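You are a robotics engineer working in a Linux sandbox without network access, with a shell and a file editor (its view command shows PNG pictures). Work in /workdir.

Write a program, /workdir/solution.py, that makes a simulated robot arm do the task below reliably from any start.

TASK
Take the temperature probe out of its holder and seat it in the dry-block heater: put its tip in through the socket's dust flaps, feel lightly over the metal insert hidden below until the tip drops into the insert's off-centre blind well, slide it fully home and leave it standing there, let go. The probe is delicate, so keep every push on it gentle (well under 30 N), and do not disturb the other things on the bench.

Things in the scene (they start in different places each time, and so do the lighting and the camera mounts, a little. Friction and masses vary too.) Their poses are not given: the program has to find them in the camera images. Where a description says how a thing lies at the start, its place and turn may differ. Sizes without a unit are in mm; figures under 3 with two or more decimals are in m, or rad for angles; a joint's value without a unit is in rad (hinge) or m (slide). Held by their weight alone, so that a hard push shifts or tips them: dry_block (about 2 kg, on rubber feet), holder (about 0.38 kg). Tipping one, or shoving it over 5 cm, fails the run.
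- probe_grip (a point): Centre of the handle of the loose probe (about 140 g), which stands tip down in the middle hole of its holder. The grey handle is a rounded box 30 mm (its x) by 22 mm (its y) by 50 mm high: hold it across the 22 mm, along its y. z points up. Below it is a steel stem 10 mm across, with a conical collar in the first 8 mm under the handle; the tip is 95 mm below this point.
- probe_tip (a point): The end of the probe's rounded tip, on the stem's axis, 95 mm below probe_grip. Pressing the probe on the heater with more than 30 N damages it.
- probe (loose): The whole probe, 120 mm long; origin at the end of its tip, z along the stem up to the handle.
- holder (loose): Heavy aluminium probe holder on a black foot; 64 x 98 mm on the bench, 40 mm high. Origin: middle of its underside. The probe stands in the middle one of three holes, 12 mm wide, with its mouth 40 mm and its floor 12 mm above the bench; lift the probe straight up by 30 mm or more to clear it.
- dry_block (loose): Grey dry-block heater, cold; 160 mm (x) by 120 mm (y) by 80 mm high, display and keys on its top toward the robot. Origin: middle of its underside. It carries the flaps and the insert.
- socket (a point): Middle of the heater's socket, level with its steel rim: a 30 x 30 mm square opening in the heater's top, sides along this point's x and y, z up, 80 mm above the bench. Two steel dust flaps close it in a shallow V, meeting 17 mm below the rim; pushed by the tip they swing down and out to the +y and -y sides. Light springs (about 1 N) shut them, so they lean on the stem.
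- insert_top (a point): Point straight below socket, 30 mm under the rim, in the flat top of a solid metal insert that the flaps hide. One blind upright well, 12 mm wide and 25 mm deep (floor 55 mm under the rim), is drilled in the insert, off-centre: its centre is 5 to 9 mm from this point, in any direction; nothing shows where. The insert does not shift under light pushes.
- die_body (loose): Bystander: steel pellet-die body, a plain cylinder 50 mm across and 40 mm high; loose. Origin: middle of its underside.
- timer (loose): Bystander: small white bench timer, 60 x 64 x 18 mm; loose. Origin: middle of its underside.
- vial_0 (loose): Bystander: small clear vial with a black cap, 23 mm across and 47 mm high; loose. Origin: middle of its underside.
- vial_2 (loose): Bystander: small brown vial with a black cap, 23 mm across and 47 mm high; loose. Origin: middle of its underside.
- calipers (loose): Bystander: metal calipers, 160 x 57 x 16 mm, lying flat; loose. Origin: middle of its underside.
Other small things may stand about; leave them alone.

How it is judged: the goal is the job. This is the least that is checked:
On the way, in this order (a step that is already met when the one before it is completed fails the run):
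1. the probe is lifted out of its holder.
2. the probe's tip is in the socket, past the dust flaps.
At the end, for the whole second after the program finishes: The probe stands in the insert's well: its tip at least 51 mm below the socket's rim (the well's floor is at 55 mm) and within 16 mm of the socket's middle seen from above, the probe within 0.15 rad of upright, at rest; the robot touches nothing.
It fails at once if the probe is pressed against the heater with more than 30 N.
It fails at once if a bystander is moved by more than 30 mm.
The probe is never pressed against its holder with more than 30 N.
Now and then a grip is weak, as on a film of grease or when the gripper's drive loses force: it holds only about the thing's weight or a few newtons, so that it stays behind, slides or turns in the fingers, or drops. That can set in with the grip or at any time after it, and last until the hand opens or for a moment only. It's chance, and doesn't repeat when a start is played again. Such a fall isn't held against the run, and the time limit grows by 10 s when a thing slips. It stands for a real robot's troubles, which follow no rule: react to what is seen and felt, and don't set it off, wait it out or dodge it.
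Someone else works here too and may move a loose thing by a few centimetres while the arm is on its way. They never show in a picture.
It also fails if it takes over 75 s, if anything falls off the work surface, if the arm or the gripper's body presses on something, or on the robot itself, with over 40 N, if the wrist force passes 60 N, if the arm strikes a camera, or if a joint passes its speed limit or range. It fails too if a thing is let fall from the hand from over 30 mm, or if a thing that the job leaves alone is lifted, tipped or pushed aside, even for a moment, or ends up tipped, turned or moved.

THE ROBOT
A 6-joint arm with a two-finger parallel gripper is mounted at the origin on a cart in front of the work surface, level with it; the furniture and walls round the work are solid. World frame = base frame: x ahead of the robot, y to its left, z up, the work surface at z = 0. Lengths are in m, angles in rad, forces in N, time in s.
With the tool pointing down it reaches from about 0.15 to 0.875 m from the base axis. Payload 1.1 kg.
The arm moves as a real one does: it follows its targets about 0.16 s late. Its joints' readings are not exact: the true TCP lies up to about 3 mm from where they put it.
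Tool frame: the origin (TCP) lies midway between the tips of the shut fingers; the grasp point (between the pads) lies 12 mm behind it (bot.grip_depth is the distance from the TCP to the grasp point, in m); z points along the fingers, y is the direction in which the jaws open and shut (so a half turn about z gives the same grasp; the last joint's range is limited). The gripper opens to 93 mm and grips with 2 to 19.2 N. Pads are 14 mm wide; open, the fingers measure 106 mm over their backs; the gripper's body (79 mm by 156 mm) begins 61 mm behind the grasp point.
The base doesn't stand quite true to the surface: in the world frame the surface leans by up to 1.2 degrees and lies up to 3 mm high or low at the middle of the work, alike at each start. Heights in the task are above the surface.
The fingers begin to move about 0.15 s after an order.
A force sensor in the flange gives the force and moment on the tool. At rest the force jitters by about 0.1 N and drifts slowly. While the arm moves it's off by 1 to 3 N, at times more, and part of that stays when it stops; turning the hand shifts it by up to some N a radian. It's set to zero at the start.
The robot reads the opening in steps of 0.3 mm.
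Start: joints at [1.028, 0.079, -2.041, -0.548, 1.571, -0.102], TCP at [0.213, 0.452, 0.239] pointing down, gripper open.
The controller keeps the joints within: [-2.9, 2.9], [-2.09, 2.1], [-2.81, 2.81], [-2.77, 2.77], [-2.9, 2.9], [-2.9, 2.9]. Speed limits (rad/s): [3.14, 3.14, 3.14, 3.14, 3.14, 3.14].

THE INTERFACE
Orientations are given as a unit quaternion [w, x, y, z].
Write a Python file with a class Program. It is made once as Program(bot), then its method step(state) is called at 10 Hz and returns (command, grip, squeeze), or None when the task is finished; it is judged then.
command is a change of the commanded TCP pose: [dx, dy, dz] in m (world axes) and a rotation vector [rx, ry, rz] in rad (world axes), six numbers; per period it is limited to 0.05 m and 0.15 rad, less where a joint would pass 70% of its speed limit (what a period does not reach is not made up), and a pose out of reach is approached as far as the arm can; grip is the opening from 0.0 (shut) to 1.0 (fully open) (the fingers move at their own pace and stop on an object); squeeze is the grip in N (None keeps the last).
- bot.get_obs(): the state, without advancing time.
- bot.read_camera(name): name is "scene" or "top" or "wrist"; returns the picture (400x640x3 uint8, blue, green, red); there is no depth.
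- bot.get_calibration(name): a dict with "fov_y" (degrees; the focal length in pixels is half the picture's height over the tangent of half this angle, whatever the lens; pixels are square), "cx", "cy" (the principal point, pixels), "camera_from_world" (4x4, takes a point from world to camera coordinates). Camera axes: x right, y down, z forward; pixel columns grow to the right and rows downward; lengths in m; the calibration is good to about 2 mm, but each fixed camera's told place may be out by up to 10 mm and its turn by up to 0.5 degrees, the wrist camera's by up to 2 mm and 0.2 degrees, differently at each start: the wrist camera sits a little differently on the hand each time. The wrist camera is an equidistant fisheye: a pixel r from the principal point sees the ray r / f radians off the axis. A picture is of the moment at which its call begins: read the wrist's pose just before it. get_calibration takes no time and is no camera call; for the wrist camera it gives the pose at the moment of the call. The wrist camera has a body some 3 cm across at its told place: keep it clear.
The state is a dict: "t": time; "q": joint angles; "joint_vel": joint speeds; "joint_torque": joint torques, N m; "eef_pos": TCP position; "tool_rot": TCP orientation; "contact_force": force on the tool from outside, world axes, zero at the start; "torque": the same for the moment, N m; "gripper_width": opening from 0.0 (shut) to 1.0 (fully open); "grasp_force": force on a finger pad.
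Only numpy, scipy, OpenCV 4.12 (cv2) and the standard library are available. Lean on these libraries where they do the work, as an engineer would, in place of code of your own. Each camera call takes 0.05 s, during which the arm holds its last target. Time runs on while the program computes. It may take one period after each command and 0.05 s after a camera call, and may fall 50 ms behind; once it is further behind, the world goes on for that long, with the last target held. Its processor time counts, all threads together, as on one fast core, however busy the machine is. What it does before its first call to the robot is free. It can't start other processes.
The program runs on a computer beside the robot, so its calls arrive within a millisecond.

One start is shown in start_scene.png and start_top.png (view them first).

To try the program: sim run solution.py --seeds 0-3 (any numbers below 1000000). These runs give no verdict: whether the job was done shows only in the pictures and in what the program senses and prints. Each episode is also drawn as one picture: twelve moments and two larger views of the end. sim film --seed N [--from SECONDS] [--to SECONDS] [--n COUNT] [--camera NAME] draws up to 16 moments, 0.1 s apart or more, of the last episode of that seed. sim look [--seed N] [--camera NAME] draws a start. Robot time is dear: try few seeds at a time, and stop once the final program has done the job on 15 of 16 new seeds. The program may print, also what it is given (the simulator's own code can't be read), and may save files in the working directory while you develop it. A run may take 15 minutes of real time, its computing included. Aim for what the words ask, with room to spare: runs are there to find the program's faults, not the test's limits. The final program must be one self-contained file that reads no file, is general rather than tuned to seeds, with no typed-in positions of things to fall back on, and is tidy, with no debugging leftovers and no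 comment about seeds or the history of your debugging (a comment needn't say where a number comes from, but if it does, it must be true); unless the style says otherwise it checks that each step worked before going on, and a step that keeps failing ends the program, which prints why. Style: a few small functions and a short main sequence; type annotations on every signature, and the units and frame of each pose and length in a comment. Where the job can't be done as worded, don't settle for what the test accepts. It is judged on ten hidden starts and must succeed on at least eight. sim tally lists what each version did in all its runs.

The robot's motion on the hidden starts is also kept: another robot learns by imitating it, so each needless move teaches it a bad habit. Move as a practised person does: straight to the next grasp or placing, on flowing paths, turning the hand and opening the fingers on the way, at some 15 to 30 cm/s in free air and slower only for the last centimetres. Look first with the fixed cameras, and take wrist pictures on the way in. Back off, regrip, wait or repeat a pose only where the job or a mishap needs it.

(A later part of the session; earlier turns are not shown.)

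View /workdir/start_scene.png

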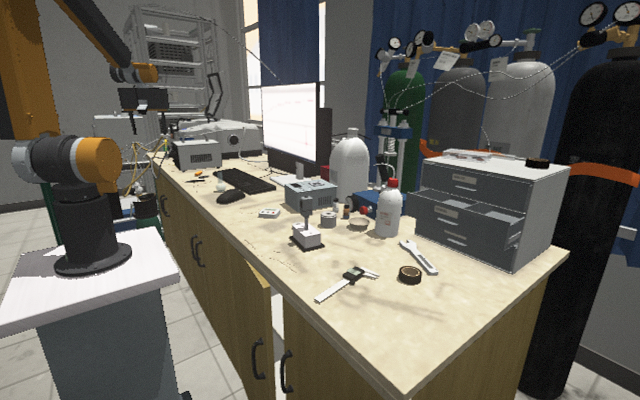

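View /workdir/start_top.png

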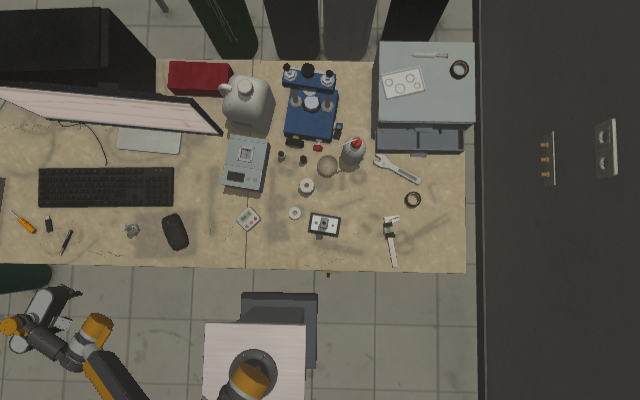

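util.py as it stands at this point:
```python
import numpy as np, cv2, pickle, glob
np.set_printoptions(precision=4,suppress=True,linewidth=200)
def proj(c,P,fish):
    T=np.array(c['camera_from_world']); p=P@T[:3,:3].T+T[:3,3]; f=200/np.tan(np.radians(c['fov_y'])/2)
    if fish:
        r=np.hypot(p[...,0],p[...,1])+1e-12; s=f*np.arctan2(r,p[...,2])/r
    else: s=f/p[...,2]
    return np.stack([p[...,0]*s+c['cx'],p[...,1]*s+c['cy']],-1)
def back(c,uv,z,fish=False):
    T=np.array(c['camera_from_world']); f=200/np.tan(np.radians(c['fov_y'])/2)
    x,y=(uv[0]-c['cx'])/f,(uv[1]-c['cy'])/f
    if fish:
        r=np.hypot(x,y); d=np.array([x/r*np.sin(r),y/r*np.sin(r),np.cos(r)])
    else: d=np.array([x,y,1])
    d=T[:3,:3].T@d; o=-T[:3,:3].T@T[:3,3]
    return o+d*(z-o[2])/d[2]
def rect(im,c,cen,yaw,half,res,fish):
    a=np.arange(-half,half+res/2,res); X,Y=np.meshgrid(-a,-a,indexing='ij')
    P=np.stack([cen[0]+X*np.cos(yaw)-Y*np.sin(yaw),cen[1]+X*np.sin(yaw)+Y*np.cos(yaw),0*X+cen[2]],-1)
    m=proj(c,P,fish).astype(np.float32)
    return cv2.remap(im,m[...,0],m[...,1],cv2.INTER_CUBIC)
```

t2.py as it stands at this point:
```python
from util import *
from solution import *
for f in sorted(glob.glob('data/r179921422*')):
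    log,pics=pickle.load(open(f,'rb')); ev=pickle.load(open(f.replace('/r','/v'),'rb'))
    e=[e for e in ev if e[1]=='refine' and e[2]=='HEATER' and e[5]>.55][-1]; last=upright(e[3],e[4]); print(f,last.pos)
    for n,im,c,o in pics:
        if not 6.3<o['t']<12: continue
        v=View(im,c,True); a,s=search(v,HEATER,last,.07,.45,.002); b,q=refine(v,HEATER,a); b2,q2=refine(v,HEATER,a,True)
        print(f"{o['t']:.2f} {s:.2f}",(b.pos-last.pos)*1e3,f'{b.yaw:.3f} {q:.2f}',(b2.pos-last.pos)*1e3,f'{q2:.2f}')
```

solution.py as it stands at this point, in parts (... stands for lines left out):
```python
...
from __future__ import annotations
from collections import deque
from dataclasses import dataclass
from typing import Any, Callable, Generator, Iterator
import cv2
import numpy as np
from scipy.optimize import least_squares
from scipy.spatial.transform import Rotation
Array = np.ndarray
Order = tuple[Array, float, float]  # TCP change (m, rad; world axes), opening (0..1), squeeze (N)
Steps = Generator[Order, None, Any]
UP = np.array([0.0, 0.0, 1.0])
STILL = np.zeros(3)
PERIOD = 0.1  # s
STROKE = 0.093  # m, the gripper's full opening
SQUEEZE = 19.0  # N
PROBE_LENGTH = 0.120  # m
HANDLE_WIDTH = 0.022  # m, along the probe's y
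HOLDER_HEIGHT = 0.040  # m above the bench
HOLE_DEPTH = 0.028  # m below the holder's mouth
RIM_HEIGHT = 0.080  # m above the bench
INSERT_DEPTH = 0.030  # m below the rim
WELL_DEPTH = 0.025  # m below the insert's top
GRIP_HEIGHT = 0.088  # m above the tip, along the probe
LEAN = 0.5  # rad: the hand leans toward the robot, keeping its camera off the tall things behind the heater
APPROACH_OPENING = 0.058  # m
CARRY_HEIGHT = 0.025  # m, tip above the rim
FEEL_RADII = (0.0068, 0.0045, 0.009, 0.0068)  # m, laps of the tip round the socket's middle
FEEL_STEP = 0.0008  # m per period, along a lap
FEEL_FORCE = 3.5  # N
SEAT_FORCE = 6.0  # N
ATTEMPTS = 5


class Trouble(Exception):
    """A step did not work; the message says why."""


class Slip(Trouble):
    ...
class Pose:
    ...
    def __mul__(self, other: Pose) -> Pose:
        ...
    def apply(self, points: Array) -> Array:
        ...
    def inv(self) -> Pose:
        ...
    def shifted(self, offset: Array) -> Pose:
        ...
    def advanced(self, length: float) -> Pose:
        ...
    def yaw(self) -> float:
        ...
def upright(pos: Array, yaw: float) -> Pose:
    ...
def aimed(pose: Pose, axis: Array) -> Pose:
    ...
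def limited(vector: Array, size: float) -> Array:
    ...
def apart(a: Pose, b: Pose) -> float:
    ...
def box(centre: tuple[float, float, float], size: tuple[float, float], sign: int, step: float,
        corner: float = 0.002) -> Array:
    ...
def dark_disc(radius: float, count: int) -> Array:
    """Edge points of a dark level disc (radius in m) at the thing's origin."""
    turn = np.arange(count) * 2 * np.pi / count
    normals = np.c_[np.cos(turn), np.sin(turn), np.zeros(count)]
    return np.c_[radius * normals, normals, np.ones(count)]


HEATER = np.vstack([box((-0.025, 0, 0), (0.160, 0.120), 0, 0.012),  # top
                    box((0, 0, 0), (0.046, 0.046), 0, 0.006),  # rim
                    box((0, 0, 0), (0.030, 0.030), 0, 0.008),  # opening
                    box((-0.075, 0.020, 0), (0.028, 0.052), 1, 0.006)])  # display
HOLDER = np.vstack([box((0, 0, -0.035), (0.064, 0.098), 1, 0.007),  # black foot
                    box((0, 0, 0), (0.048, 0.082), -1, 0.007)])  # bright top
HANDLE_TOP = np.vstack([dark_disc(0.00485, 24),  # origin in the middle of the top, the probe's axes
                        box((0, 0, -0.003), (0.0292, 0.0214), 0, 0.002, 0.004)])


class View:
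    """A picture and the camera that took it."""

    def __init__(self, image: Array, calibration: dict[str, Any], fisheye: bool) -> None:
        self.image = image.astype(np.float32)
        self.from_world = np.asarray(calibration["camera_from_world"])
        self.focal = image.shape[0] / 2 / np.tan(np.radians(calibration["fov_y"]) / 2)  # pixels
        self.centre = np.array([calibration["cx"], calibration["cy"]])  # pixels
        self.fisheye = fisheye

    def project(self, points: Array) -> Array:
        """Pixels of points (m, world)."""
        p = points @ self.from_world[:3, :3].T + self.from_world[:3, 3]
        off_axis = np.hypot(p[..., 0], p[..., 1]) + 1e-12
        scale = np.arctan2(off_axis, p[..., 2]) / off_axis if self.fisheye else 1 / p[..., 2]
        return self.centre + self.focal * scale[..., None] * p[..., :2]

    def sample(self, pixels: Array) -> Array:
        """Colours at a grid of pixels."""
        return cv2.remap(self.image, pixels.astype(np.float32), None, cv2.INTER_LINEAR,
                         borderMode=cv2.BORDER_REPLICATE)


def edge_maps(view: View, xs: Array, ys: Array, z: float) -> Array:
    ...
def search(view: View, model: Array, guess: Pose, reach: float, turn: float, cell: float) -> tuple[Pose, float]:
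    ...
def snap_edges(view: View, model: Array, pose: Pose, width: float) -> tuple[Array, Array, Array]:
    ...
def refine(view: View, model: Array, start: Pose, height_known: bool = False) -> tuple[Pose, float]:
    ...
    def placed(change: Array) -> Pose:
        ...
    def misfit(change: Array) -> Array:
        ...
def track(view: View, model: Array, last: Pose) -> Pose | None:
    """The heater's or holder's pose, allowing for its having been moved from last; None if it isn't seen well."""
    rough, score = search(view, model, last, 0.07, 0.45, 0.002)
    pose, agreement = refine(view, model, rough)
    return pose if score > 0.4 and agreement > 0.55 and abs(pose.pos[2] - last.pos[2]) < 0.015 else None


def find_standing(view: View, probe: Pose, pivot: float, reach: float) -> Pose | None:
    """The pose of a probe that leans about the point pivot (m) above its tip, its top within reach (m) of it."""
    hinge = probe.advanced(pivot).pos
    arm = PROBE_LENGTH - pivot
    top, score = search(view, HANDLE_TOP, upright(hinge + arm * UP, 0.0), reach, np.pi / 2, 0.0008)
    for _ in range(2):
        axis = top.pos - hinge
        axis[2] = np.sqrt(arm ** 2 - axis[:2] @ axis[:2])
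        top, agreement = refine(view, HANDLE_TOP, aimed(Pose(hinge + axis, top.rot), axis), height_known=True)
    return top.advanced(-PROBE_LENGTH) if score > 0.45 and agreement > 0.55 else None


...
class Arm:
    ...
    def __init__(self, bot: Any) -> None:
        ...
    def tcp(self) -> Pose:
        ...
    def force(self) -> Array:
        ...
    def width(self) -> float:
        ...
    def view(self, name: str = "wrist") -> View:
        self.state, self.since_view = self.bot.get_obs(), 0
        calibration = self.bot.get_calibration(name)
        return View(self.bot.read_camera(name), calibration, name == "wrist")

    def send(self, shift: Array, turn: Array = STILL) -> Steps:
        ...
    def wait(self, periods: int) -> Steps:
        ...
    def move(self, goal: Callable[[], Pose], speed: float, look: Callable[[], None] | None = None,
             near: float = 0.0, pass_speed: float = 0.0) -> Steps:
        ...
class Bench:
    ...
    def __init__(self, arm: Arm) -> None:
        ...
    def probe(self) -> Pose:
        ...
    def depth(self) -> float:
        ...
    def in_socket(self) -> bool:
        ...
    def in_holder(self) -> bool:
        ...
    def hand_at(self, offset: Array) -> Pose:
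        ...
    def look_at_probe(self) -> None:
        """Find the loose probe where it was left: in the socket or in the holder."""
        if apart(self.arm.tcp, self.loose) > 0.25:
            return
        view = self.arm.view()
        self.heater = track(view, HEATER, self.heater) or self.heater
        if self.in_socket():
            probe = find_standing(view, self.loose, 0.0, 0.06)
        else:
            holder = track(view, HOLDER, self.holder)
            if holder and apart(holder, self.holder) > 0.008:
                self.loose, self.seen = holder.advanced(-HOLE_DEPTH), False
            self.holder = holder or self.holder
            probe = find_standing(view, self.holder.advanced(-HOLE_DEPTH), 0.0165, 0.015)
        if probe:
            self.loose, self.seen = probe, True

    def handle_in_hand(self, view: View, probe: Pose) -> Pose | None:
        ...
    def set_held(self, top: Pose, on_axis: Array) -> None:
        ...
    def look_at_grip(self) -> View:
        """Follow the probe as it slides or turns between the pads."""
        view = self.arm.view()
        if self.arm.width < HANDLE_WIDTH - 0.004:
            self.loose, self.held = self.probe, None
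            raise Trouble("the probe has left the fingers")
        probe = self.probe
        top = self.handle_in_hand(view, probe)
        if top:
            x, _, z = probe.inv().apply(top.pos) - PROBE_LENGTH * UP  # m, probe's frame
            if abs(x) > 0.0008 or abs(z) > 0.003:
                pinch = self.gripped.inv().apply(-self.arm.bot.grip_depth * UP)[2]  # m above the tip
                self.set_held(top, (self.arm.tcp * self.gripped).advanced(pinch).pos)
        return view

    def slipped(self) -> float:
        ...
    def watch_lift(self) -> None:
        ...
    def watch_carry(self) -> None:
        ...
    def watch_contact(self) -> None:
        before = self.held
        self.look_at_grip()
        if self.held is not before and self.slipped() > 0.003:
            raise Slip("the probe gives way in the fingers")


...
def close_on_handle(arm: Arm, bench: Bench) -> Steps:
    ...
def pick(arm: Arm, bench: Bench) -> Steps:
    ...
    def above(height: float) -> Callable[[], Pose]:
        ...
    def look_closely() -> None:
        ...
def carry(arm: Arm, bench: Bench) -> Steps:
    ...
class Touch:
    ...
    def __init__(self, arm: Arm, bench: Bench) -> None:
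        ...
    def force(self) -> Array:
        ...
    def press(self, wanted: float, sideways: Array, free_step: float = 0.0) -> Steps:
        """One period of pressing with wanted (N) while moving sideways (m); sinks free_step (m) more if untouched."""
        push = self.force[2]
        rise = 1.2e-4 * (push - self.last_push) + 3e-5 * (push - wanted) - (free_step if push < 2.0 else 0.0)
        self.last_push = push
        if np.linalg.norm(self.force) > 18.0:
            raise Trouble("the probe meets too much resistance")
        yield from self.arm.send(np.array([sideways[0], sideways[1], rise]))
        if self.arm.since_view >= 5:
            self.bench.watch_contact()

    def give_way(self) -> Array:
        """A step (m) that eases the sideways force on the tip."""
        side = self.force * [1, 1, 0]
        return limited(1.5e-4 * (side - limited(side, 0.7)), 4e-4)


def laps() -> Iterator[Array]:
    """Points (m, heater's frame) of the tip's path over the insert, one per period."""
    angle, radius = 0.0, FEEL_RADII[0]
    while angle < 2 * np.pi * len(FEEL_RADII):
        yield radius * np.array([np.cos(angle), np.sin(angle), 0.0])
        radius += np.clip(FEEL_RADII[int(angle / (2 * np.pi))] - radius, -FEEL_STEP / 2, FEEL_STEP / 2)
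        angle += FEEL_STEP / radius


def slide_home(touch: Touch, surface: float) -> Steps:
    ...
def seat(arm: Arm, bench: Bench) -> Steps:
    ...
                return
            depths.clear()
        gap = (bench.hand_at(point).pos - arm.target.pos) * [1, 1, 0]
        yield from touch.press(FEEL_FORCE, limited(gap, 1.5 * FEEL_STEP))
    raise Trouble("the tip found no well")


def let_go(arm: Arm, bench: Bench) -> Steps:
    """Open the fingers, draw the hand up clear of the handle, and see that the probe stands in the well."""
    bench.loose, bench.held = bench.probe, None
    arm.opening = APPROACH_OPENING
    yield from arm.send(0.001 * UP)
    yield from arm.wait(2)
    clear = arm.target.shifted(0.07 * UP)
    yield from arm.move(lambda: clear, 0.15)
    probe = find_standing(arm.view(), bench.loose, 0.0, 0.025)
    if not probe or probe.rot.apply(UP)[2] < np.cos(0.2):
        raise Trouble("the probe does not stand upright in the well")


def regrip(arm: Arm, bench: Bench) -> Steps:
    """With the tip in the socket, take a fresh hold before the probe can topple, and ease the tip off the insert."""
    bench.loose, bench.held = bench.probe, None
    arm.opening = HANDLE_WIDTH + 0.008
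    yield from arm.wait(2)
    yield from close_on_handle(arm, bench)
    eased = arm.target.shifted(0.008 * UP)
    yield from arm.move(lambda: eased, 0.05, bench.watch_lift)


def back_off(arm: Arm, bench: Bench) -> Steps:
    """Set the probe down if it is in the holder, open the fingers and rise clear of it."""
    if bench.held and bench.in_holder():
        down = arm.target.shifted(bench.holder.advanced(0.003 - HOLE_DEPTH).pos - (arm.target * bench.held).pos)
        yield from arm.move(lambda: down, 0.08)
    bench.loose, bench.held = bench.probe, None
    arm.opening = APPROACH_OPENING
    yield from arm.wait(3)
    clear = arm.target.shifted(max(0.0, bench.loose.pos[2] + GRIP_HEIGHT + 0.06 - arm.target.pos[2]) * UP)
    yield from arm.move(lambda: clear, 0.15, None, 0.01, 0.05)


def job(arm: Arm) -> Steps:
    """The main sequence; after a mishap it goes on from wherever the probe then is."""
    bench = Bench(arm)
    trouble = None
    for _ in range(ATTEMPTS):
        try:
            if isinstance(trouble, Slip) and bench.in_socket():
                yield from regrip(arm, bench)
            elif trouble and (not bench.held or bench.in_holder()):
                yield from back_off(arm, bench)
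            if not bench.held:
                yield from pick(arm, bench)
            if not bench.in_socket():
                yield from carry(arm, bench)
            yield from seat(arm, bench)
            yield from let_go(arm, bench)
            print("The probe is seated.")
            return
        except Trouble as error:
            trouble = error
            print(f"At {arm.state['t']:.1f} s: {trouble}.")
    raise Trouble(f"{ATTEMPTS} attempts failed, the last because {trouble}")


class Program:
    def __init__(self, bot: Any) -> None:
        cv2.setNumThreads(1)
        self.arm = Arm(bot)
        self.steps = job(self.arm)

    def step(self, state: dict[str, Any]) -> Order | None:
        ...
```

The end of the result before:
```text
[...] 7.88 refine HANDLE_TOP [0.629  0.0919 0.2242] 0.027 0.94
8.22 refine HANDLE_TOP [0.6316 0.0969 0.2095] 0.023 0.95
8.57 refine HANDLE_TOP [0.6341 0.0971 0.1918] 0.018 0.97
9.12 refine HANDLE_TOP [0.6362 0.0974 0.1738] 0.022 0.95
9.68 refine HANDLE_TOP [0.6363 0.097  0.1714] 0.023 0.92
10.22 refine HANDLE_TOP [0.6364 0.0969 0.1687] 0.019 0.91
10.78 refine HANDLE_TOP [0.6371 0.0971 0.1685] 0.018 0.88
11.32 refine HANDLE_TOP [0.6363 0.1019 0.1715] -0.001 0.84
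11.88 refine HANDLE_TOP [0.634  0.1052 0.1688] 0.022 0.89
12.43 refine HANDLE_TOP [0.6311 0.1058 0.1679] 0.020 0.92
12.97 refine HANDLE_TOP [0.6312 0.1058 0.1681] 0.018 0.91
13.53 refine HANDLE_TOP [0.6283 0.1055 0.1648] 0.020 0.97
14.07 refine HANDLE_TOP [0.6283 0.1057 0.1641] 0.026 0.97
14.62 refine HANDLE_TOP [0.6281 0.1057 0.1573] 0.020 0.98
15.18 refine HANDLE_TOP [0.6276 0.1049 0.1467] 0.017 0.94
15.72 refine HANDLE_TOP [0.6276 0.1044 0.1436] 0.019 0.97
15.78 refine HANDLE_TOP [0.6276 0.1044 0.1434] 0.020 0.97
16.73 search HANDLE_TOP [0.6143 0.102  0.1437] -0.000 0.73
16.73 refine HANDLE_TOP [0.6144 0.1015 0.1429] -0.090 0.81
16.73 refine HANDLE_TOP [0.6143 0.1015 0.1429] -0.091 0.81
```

```bash
cd /workdir; cat > t3.py <<'E'
from util import *
from solution import *
np.set_printoptions(precision=2)
hand = Rotation.from_euler("y", -LEAN) * Rotation.from_euler("x", np.pi); grasp=Pose(GRIP_HEIGHT * UP, hand).advanced(.0115)
D=dark_disc(.00485,48)
for f in sorted(glob.glob('data/r179921422*')):
    log,pics=pickle.load(open(f,'rb')); A=[]
    for n,im,c,o in pics:
        if not 5<o['t']<14 or o['gripper_width']>.3: continue
        v=View(im,c,True); nom=(Pose(o['eef_pos'],Rotation.from_quat(np.roll(o['tool_rot'],-1)))*grasp.inv()).advanced(.12)
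        a,q=refine(v,HANDLE_TOP,nom); b,q2=refine(v,D,a)
        A.append(np.r_[nom.inv().apply(a.pos)*1e3,q,nom.inv().apply(b.pos)*1e3,q2])
    A=np.array(A); print(f,'\n',np.median(A,0),'\n',A.std(0),'\n',np.ptp(A,axis=0)); print(A[:,6])
E
python3 t3.py;  python3 -c "
from util import *
c=[]
for f in sorted(glob.glob('data/r179921422*')):
    log,pics=pickle.load(open(f,'rb'))
    c.append(np.vstack([cv2.resize(min(pics,key=lambda p:abs(p[3]['t']-t))[1][225:325,300:400],None,fx=4,fy=4,interpolation=cv2.INTER_CUBIC) for t in (5.5,11.3)]))
cv2.imwrite('v.png',np.hstack(c))"
```

View /workdir/v.png

```text
data/r1799214225.983.pkl 
 [ 0.53 -0.45  1.42  0.92  0.35 -0.54  1.37  0.94] 
 [0.13 0.12 0.7  0.03 0.09 0.09 1.39 0.05] 
 [0.47 0.37 2.45 0.11 0.38 0.38 6.19 0.17]
[0.28 0.02 0.2  3.24 0.99 1.77 1.87 1.52 6.2  1.52 0.59 0.81 0.75 1.63 1.71 1.88 1.08 3.7  1.21 0.71]
data/r1799214225.985.pkl 
 [-0.33 -0.4  -0.6   0.89 -0.33 -0.59 -1.63  1.  ] 
 [0.42 0.1  1.08 0.06 0.44 0.09 0.56 0.01] 
 [1.38 0.37 3.42 0.23 1.4  0.38 2.04 0.06]
[-0.73 -0.47 -1.99 -2.15 -0.95 -1.87 -0.31 -1.46 -2.35 -1.18 -1.01 -1.78 -1.34 -2.17 -1.63 -1.8  -1.68 -2.25 -1.91 -1.3  -1.63]
data/r1799214225.988.pkl 
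 [0.48 1.53 3.35 0.91 0.47 1.5  2.95 1.  ] 
 [0.14 0.05 0.45 0.06 0.14 0.08 0.7  0.02] 
 [0.56 0.26 1.52 0.23 0.51 0.39 3.28 0.08]
[3.11 3.37 2.9  2.95 3.56 2.68 2.83 2.53 3.98 2.6  2.99 1.84 2.75 2.97 5.13 3.96 2.29 2.68 3.01]
data/r1799214226.113.pkl 
 [-0.25 -0.73 -0.93  0.92 -0.51 -0.9  -1.29  0.98] 
 [0.1  0.07 0.66 0.04 0.04 0.11 0.84 0.03] 
 [0.37 0.35 3.17 0.16 0.17 0.53 4.41 0.1 ]
[-0.89 -1.29 -1.63 -1.1  -1.5  -0.73 -1.21 -1.91 -1.32 -1.58 -2.11 -2.59 -1.27 -1.16  1.82 -0.74 -1.   -1.46 -1.38]
```

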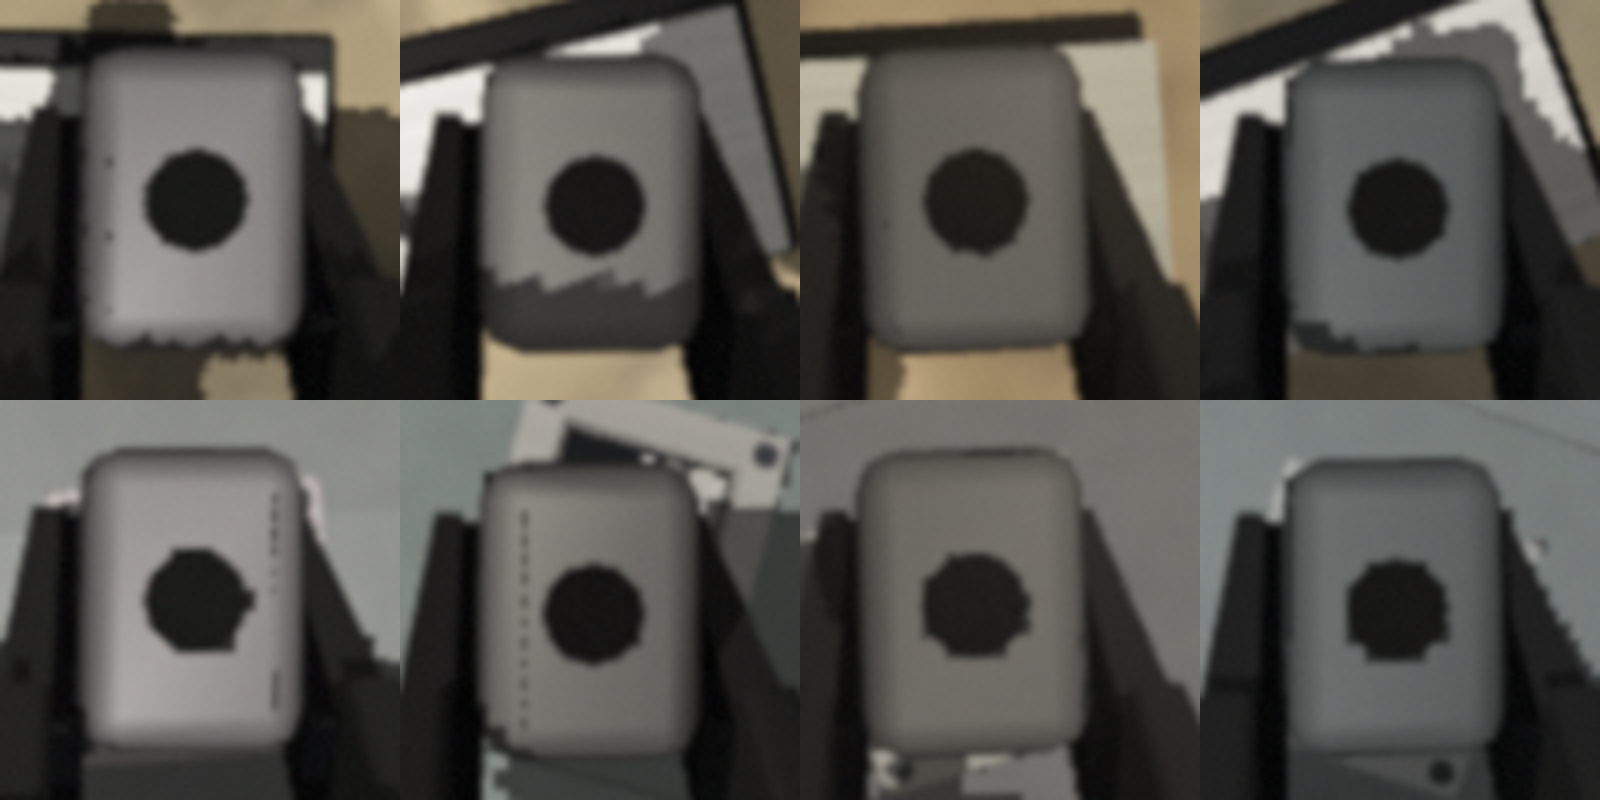

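```bash
cd /workdir; cat > ed1.py <<'E'
import re
s=open('solution.py').read()
def rep(a,b):
    global s
    assert s.count(a)==1,(s.count(a),a); s=s.replace(a,b)
def between(a,b,new):
    global s
    i=s.index(a); j=s.index(b,i); s=s[:i]+new+s[j:]
rep("dark_disc(0.00485, 24)","dark_disc(0.00485, 20)")
rep("0, 0.002, 0.004)])","0, 0.0015, 0.004)])")
between('class View:','    def project','''class View:
    """A picture and the camera that took it; for the wrist camera also the TCP pose and finger gap (m) just then."""

    def __init__(self, image: Array, calibration: dict[str, Any], tcp: Pose | None = None, gap: float = 0.0) -> None:
        self.image = image.astype(np.float32)
        self.from_world = np.asarray(calibration["camera_from_world"])
        self.focal = image.shape[0] / 2 / np.tan(np.radians(calibration["fov_y"]) / 2)  # pixels
        self.centre = np.array([calibration["cx"], calibration["cy"]])  # pixels
        self.tcp, self.gap = tcp, gap

''')
rep("if self.fisheye else","if self.tcp else")
rep('''    def sample(self''','''    def shows(self, points: Array) -> Array:
        """Which points (m, world) are in the picture and not behind the hand or the handle in it."""
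        pixels = self.project(points)
        inside = np.all((pixels > 3) & (pixels < np.array(self.image.shape[1::-1]) - 3), 1)
        if not self.tcp:
            return inside
        eye = self.tcp.inv().apply(np.linalg.inv(self.from_world)[:3, 3])  # m, TCP's frame, as is all below
        rays = self.tcp.inv().apply(points) - eye
        at_body, at_pads = (eye + rays * (z - eye[2]) / rays[:, 2:] for z in (-0.065, -0.02))
        beyond_pad = np.abs(at_pads[:, 1]) - self.gap / 2
        fingers = (at_pads[:, 0] < 0.018) & (beyond_pad > 0) & (beyond_pad < 0.014)
        handle = (at_pads[:, 0] < 0.025) & (beyond_pad < 0.002) & (self.gap < 0.035)
        return inside & (at_body[:, 0] > 0.018) & ~fingers & ~handle

    def sample(self''')
between('    rough, score = search(view, model, last','def find_standing','''    rough, _ = search(view, model, last, 0.07, 0.45, 0.002)
    shown = view.shows(rough.apply(model[:, :3]))
    if shown.mean() < 0.25:
        return None
    pose, agreement = refine(view, model[shown], rough)
    return pose if agreement > 0.55 and abs(pose.pos[2] - last.pos[2]) < 0.012 else None


''')
rep('''        return View(self.bot.read_camera(name), calibration, name == "wrist")''','''        return View(self.bot.read_camera(name), calibration, self.tcp if name == "wrist" else None, self.width)''')
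rep("abs(z) > 0.003:","abs(z) > 0.0045:")
rep("self.slipped() > 0.003:","self.slipped() > 0.004:")
rep("3e-5 * (push - wanted)","5e-5 * (push - wanted)")
rep("since_view >= 5","since_view >= 4")
rep("1.5e-4 * (side - limited(side, 0.7))","2e-4 * (side - limited(side, 0.5))")
between('def laps()','def let_go','''def laps(start: float) -> Iterator[Array]:
    """Points (m, heater's frame) of the tip's path over the insert, one per period, from the angle start (rad)."""
    angle, radius = 0.0, FEEL_RADII[0]
    while angle < 2 * np.pi * len(FEEL_RADII):
        yield radius * np.array([np.cos(start + angle), np.sin(start + angle), 0.0])
        radius += np.clip(FEEL_RADII[int(angle / (2 * np.pi))] - radius, -FEEL_STEP / 2, FEEL_STEP / 2)
        angle += FEEL_STEP / radius


def enter(arm: Arm, bench: Bench) -> Steps:
    """Lower the tip through the flaps to just above the insert, lining up again if the heater has been moved."""
    def goal() -> Pose:
        tip = arm.target * bench.held
        if tip.pos[2] > bench.heater.pos[2] and apart(tip, bench.heater) > 0.009:
            return bench.hand_at(CARRY_HEIGHT / 2 * UP)
        return bench.hand_at(np.array([FEEL_RADII[0], 0.0, 0.005 - INSERT_DEPTH]))

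    yield from arm.move(goal, 0.06, bench.watch_carry)


def slide_home(touch: Touch, surface: float, onward: Array) -> Steps:
    """Let the tip sink as far as it will, easing it onward (m per period) over the well's edge at first.

    surface is the insert's depth (m) below the rim, as felt. True if the tip reached the well's floor.
    """
    arm, bench = touch.arm, touch.bench
    sunk: list[float] = []  # m below the insert's top, one per period
    while len(sunk) < 12 or sunk[-1] - sunk[-12] > 3e-4:
        sunk.append(bench.depth - surface)
        at_floor = len(sunk) > 1 and sunk[-1] > WELL_DEPTH - 0.004 and touch.force[2] > 2.5 and sunk[-1] - sunk[-2] < 3e-4
        if at_floor or sunk[-1] > WELL_DEPTH + 0.006:
            bench.watch_contact()
            return True
        ordered = sunk[-1] + arm.tcp.pos[2] - arm.target.pos[2]  # m below the insert's top
        clear = sunk[-1] > 0.003 and ordered < WELL_DEPTH - 0.003
        sideways = touch.give_way() + (onward if len(sunk) < 8 and sunk[-1] < 0.002 else STILL)
        yield from touch.press(SEAT_FORCE, sideways, 0.002 if clear else 0.0003)
    return False


def seat(arm: Arm, bench: Bench) -> Steps:
    """Touch down on the insert, feel round it until the tip dips, and slide it home."""
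    touch = Touch(arm, bench)
    while touch.force[2] < 2.0:
        if bench.depth > INSERT_DEPTH + 0.006:
            if (yield from slide_home(touch, INSERT_DEPTH, STILL)):
                return
            raise Trouble("the probe sticks short of the well's floor")
        yield from touch.press(FEEL_FORCE, STILL, 0.0004)
    x, y, _ = bench.heater.inv().apply(bench.probe.pos)  # m, heater's frame
    depths: deque[float] = deque(maxlen=10)  # m below the rim, in the latest periods
    for point in laps(np.arctan2(y, x)):
        depths.append(bench.depth)
        gap = (bench.hand_at(point).pos - arm.target.pos) * [1, 1, 0]
        dipped = depths[-1] > min(depths) + 0.0005
        caught = np.linalg.norm(touch.force[:2]) > 5.0
        if (dipped or caught) and len(depths) > 3:
            if (yield from slide_home(touch, min(depths), STILL if caught else limited(gap, 0.0003))):
                return
            depths.clear()
        else:
            yield from touch.press(FEEL_FORCE, limited(gap, 1.5 * FEEL_STEP))
    raise Trouble("the tip found no well")


''')
between('def regrip','def back_off','''def regrip(arm: Arm, bench: Bench) -> Steps:
    """Stand the probe up on its tip in the socket, take a fresh hold before it can topple, and ease it off."""
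    straight = upright(bench.probe.pos, 0.0) * bench.held.inv()
    yield from arm.move(lambda: straight, 0.04)
    yield from arm.wait(2)
    bench.look_at_grip()
    bench.loose, bench.held = bench.probe, None
    arm.opening = HANDLE_WIDTH + 0.005
    yield from arm.wait(1)
    yield from close_on_handle(arm, bench)
    eased = upright(bench.probe.pos + 0.005 * UP, 0.0) * bench.held.inv()
    yield from arm.move(lambda: eased, 0.04)
    yield from arm.wait(5)


''')
between('def job','class Program','''def job(arm: Arm) -> Steps:
    """The main sequence; after a mishap it goes on from wherever the probe then is."""
    bench = Bench(arm)
    trouble = None
    for _ in range(ATTEMPTS):
        try:
            if isinstance(trouble, Slip) and bench.in_socket():
                yield from regrip(arm, bench)
            else:
                if trouble and (not bench.held or bench.in_holder()):
                    yield from back_off(arm, bench)
                if not bench.held:
                    yield from pick(arm, bench)
                yield from carry(arm, bench)
                yield from enter(arm, bench)
            yield from seat(arm, bench)
            yield from let_go(arm, bench)
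            print("The probe is seated.")
            return
        except Trouble as error:
            trouble = error
            print(f"At {arm.state['t']:.1f} s: {trouble}.")
    raise Trouble(f"{ATTEMPTS} attempts failed, the last because {trouble}")


''')
open('solution.py','w').write(s)
E
python3 ed1.py
cat > t2.py <<'E'
from util import *
from solution import *
import sys
def mk(im,c,o): return View(im,c,Pose(o['eef_pos'],Rotation.from_quat(np.roll(o['tool_rot'],-1))),o['gripper_width']*.093)
if __name__=='__main__':
  out=[]
  for f in sorted(glob.glob('data/r179921422*')):
    log,pics=pickle.load(open(f,'rb')); ev=pickle.load(open(f.replace('/r','/v'),'rb'))
    e=[e for e in ev if e[1]=='refine' and e[2]=='HEATER' and e[5]>.55][-1]; last=upright(e[3],e[4]); print(f,last.pos)
    for n,im,c,o in pics:
        if not 1<o['t']<9.5: continue
        v=mk(im,c,o); a,s=search(v,HEATER,last,.07,.45,.002); sh=v.shows(a.apply(HEATER[:,:3])); b,q=refine(v,HEATER[sh],a)
        a2,s2=search(v,HEATER,last.shifted([0,-.15,0]),.07,.45,.002); sh2=v.shows(a2.apply(HEATER[:,:3])); q2=refine(v,HEATER[sh2],a2)[1] if sh2.any() else 0
        print(f"{o['t']:.2f} {s:.2f} vis {sh.mean():.2f}",(b.pos-last.pos)*1e3,f'{b.yaw:.3f} {q:.2f}   false {sh2.mean():.2f} {q2:.2f}')
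        if f.endswith('113.pkl') and (3.9<o['t']<4.1 or 7.8<o['t']<8):
            P=np.stack(np.meshgrid(np.arange(.4,.8,.004),np.arange(-.4,.3,.004),[.06]),-1).reshape(-1,3); im=im.copy()
            for u in v.project(P[~v.shows(P)]): cv2.circle(im,tuple(int(x) for x in u),0,(0,0,255))
            out.append(im)
  cv2.imwrite('v.png',np.hstack(out))
E
python3 t2.py
```

View /workdir/v.png

```text
data/r1799214225.983.pkl [0.5889 0.0515 0.0788]
2.16 0.64 vis 1.00 [ 0.4178 -1.1896 -0.0134] 0.053 0.69   false 0.57 0.12
2.51 0.63 vis 1.00 [ 0.9751 -1.6941  1.9953] 0.054 0.67   false 1.00 0.21
2.86 0.65 vis 0.88 [ 1.5575 -2.7296  3.8957] 0.058 0.65   false 0.98 0.23
3.21 0.64 vis 0.49 [ 5.89    1.5729 -3.1929] 0.044 0.69   false 0.79 0.22
3.56 0.54 vis 0.20 [ 4.0714 -0.4332 -0.3232] 0.043 0.88   false 0.70 0.22
3.91 0.59 vis 0.17 [ 2.0232 -3.1809  1.9848] 0.045 0.91   false 0.64 0.19
4.76 0.55 vis 0.11 [ 2.7821 -2.2175  1.1718] 0.036 0.93   false 0.98 0.15
5.11 0.58 vis 0.17 [ 3.5232 -1.2226  0.3134] 0.043 0.82   false 0.71 0.20
5.46 0.59 vis 0.29 [ 9.9567  7.5963 -8.5466] 0.042 0.83   false 0.61 0.21
5.81 0.64 vis 0.60 [ 5.5844  1.8894 -3.8131] 0.049 0.71   false 0.77 0.22
6.16 0.64 vis 0.66 [ 1.7795 -1.497   2.7375] 0.063 0.66   false 0.31 0.15
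6.51 0.61 vis 0.70 [ 0.9639 -0.8296  1.3945] 0.053 0.69   false 0.24 0.17
6.86 0.55 vis 0.49 [-0.0384  0.0701  0.1414] 0.048 0.81   false 0.48 0.15
7.21 0.37 vis 0.24 [-0.1475  0.1149 -1.8122] 0.052 0.80   false 0.61 0.16
7.56 0.38 vis 0.21 [-0.0598  0.059  -1.7921] 0.048 0.96   false 0.58 0.15
7.91 0.38 vis 0.19 [-0.1413 -0.1256 -1.9528] 0.051 0.96   false 0.61 0.08
8.46 0.39 vis 0.19 [-0.2756 -0.2964 -1.9349] 0.051 1.00   false 0.63 0.20
9.01 0.39 vis 0.19 [-0.2356 -0.3177 -1.9094] 0.052 1.00   false 0.63 0.16
data/r1799214225.985.pkl [0.573  0.0951 0.0762]
2.53 0.68 vis 1.00 [-12.6475   7.5531   2.123 ] -0.285 0.78   false 0.98 0.15
2.88 0.67 vis 0.62 [-11.873    8.4197   4.0551] -0.310 0.73   false 0.56 0.29
Traceback (most recent call last):
  File "/workdir/t2.py", line 12, in <module>
    v=mk(im,c,o); a,s=search(v,HEATER,last,.07,.45,.002); sh=v.shows(a.apply(HEATER[:,:3])); b,q=refine(v,HEATER[sh],a)
                                                                                                 ~~~~~~^^^^^^^^^^^^^^^^
  File "/workdir/solution.py", line 244, in refine
    edges, across, found = snap_edges(view, model, placed(change), width)
                           ~~~~~~~~~~^^^^^^^^^^^^^^^^^^^^^^^^^^^^^^^^^^^^
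  File "/workdir/solution.py", line 221, in snap_edges
    profile = sum(view.sample(strip + side * tangent[:, None]) for side in (-1, 0, 1)) / 3
              ~~~^^^^^^^^^^^^^^^^^^^^^^^^^^^^^^^^^^^^^^^^^^^^^^^^^^^^^^^^^^^^^^^^^^^^^
  File "/workdir/solution.py", line 221, in <genexpr>
    profile = sum(view.sample(strip + side * tangent[:, None]) for side in (-1, 0, 1)) / 3
                  ~~~~~~~~~~~^^^^^^^^^^^^^^^^^^^^^^^^^^^^^^^^^
  File "/workdir/solution.py", line 176, in sample
    return cv2.remap(self.image, pixels.astype(np.float32), None, cv2.INTER_LINEAR,
           ~~~~~~~~~^^^^^^^^^^^^^^^^^^^^^^^^^^^^^^^^^^^^^^^^^^^^^^^^^^^^^^^^^^^^^^^
cv2.error: OpenCV(4.12.0) /io/opencv/modules/imgproc/src/imgwarp.cpp:1703: error: (-215:Assertion failed) !_map1.empty() in function 'remap'
```

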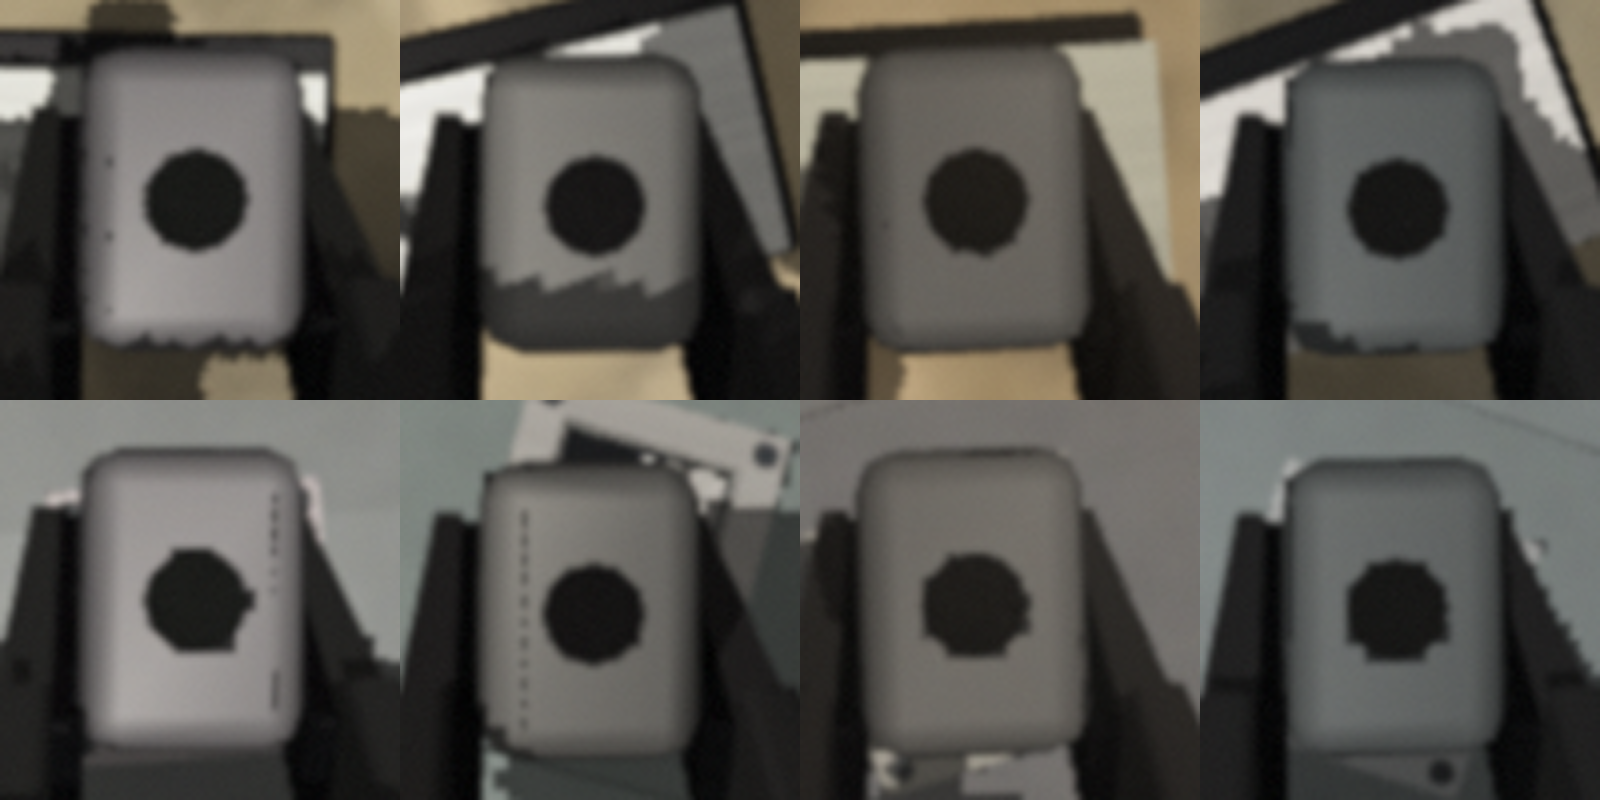

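```bash
cd /workdir; cat > edlib.py <<'E'
s=open('solution.py').read()
def rep(a,b):
    global s
    assert s.count(a)==1,(s.count(a),a); s=s.replace(a,b)
def between(a,b,new):
    global s
    i=s.index(a); j=s.index(b,i); s=s[:i]+new+s[j:]
def save(): open('solution.py','w').write(s)
E
python3 - <<'E'
from edlib import *
rep('''        return inside & (at_body[:, 0] > 0.018) & ~fingers & ~handle''','''        body = at_body[:, 0] < np.where(np.abs(at_body[:, 1]) < self.gap / 2 + 0.05, 0.009, -0.011)
        return inside & ~body & ~fingers & ~handle''')
rep('''    rough, _ = search(view, model, last, 0.07''','''    if apart(view.tcp, last) > SIGHT:
        return None
    rough, _ = search(view, model, last, 0.07''')
rep("shown.mean() < 0.25","shown.mean() < 0.15")
rep("self.loose) > 0.25","self.loose) > SIGHT")
rep("ATTEMPTS = 5","SIGHT = 0.22  # m from the TCP, seen from above: the wrist camera is trusted this far\nATTEMPTS = 5")
save()
E
sed -i 's/b,q=refine(v,HEATER\[sh\],a)$/b,q=refine(v,HEATER[sh],a) if sh.any() else (a,0)/' t2.py; python3 t2.py | awk '$1>6.3'
```

View /workdir/v.png

```text
data/r1799214225.983.pkl [0.5889 0.0515 0.0788]
6.51 0.61 vis 0.84 [ 1.0794 -0.6562  0.9501] 0.057 0.66   false 0.27 0.18
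6.86 0.55 vis 0.58 [ 0.0795 -0.0123 -0.0397] 0.052 0.81   false 0.57 0.18
7.21 0.37 vis 0.25 [-0.1884  0.0747 -1.8392] 0.053 0.78   false 0.78 0.20
7.56 0.38 vis 0.24 [-0.0485  0.0686 -1.8222] 0.048 0.87   false 0.70 0.14
7.91 0.38 vis 0.22 [-0.0981 -0.1058 -2.0961] 0.050 0.93   false 0.76 0.11
8.46 0.39 vis 0.21 [-0.254  -0.3283 -2.0561] 0.052 0.96   false 0.78 0.14
9.01 0.39 vis 0.21 [-0.2549 -0.2896 -1.9257] 0.051 0.93   false 0.76 0.11
data/r1799214225.985.pkl [0.573  0.0951 0.0762]
6.43 0.53 vis 0.40 [-12.5742  -1.3893  15.265 ] -0.293 0.80   false 0.60 0.38
6.78 0.52 vis 0.60 [-13.7382   8.3146   6.4575] -0.292 0.72   false 0.27 0.21
7.13 0.51 vis 0.70 [-15.016   11.0601   1.1384] -0.290 0.77   false 0.25 0.06
7.48 0.49 vis 0.59 [-16.0103  10.9876   0.1224] -0.287 0.78   false 0.29 0.14
7.83 0.43 vis 0.38 [ 0.3531  0.9713 -0.0144] -0.293 0.88   false 0.89 0.20
8.18 0.46 vis 0.42 [ 0.4225  0.3284 -0.8219] -0.291 0.85   false 0.90 0.23
8.53 0.47 vis 0.38 [ 0.546   0.2202 -1.2674] -0.295 0.92   false 0.87 0.26
8.88 0.45 vis 0.40 [ 0.2068  0.1065 -1.0488] -0.293 0.90   false 0.86 0.16
9.43 0.43 vis 0.40 [ 0.1654  0.0006 -0.9141] -0.295 0.90   false 0.89 0.25
data/r1799214225.988.pkl [0.5756 0.041  0.0783]
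6.40 0.54 vis 0.71 [ 1.8757 -2.2058  3.2383] 0.321 0.62   false 0.83 0.18
6.75 0.56 vis 0.83 [ 1.0245 -0.4125  1.5009] 0.330 0.74   false 0.73 0.27
7.10 0.54 vis 0.68 [ 0.0412 -0.0502  0.198 ] 0.319 0.72   false 0.33 0.21
7.45 0.42 vis 0.46 [-0.7145  0.5699 -2.0332] 0.308 0.83   false 0.71 0.17
7.80 0.41 vis 0.25 [-1.5964  0.6701 -1.3141] 0.308 0.97   false 0.71 0.21
8.15 0.39 vis 0.22 [-1.5845  0.4199 -1.757 ] 0.307 0.96   false 0.75 0.14
8.50 0.37 vis 0.22 [-1.4629  0.1394 -2.526 ] 0.308 1.00   false 0.76 0.18
9.05 0.36 vis 0.21 [-1.6561  0.0076 -2.2801] 0.307 1.00   false 0.63 0.16
data/r1799214226.113.pkl [0.6297 0.099  0.0783]
6.47 0.61 vis 0.97 [2.1693 2.8291 0.3518] -0.323 0.73   false 0.67 0.19
6.83 0.63 vis 0.97 [1.2101 1.367  0.0449] -0.329 0.70   false 0.25 0.10
7.17 0.62 vis 0.90 [ 0.551  -0.3552  0.9599] -0.342 0.79   false 0.25 0.26
7.53 0.55 vis 0.56 [0.0215 0.087  0.2149] -0.341 0.87   false 0.76 0.19
7.88 0.37 vis 0.32 [-0.3478  0.1567 -1.694 ] -0.342 0.90   false 0.75 0.11
8.22 0.36 vis 0.28 [-0.3564 -0.0031 -1.789 ] -0.341 0.89   false 0.85 0.17
8.57 0.34 vis 0.22 [-0.2657 -0.2568 -2.3137] -0.343 0.93   false 0.96 0.22
9.12 0.31 vis 0.22 [-0.2308 -0.4291 -2.5814] -0.345 0.96   false 0.76 0.10
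```

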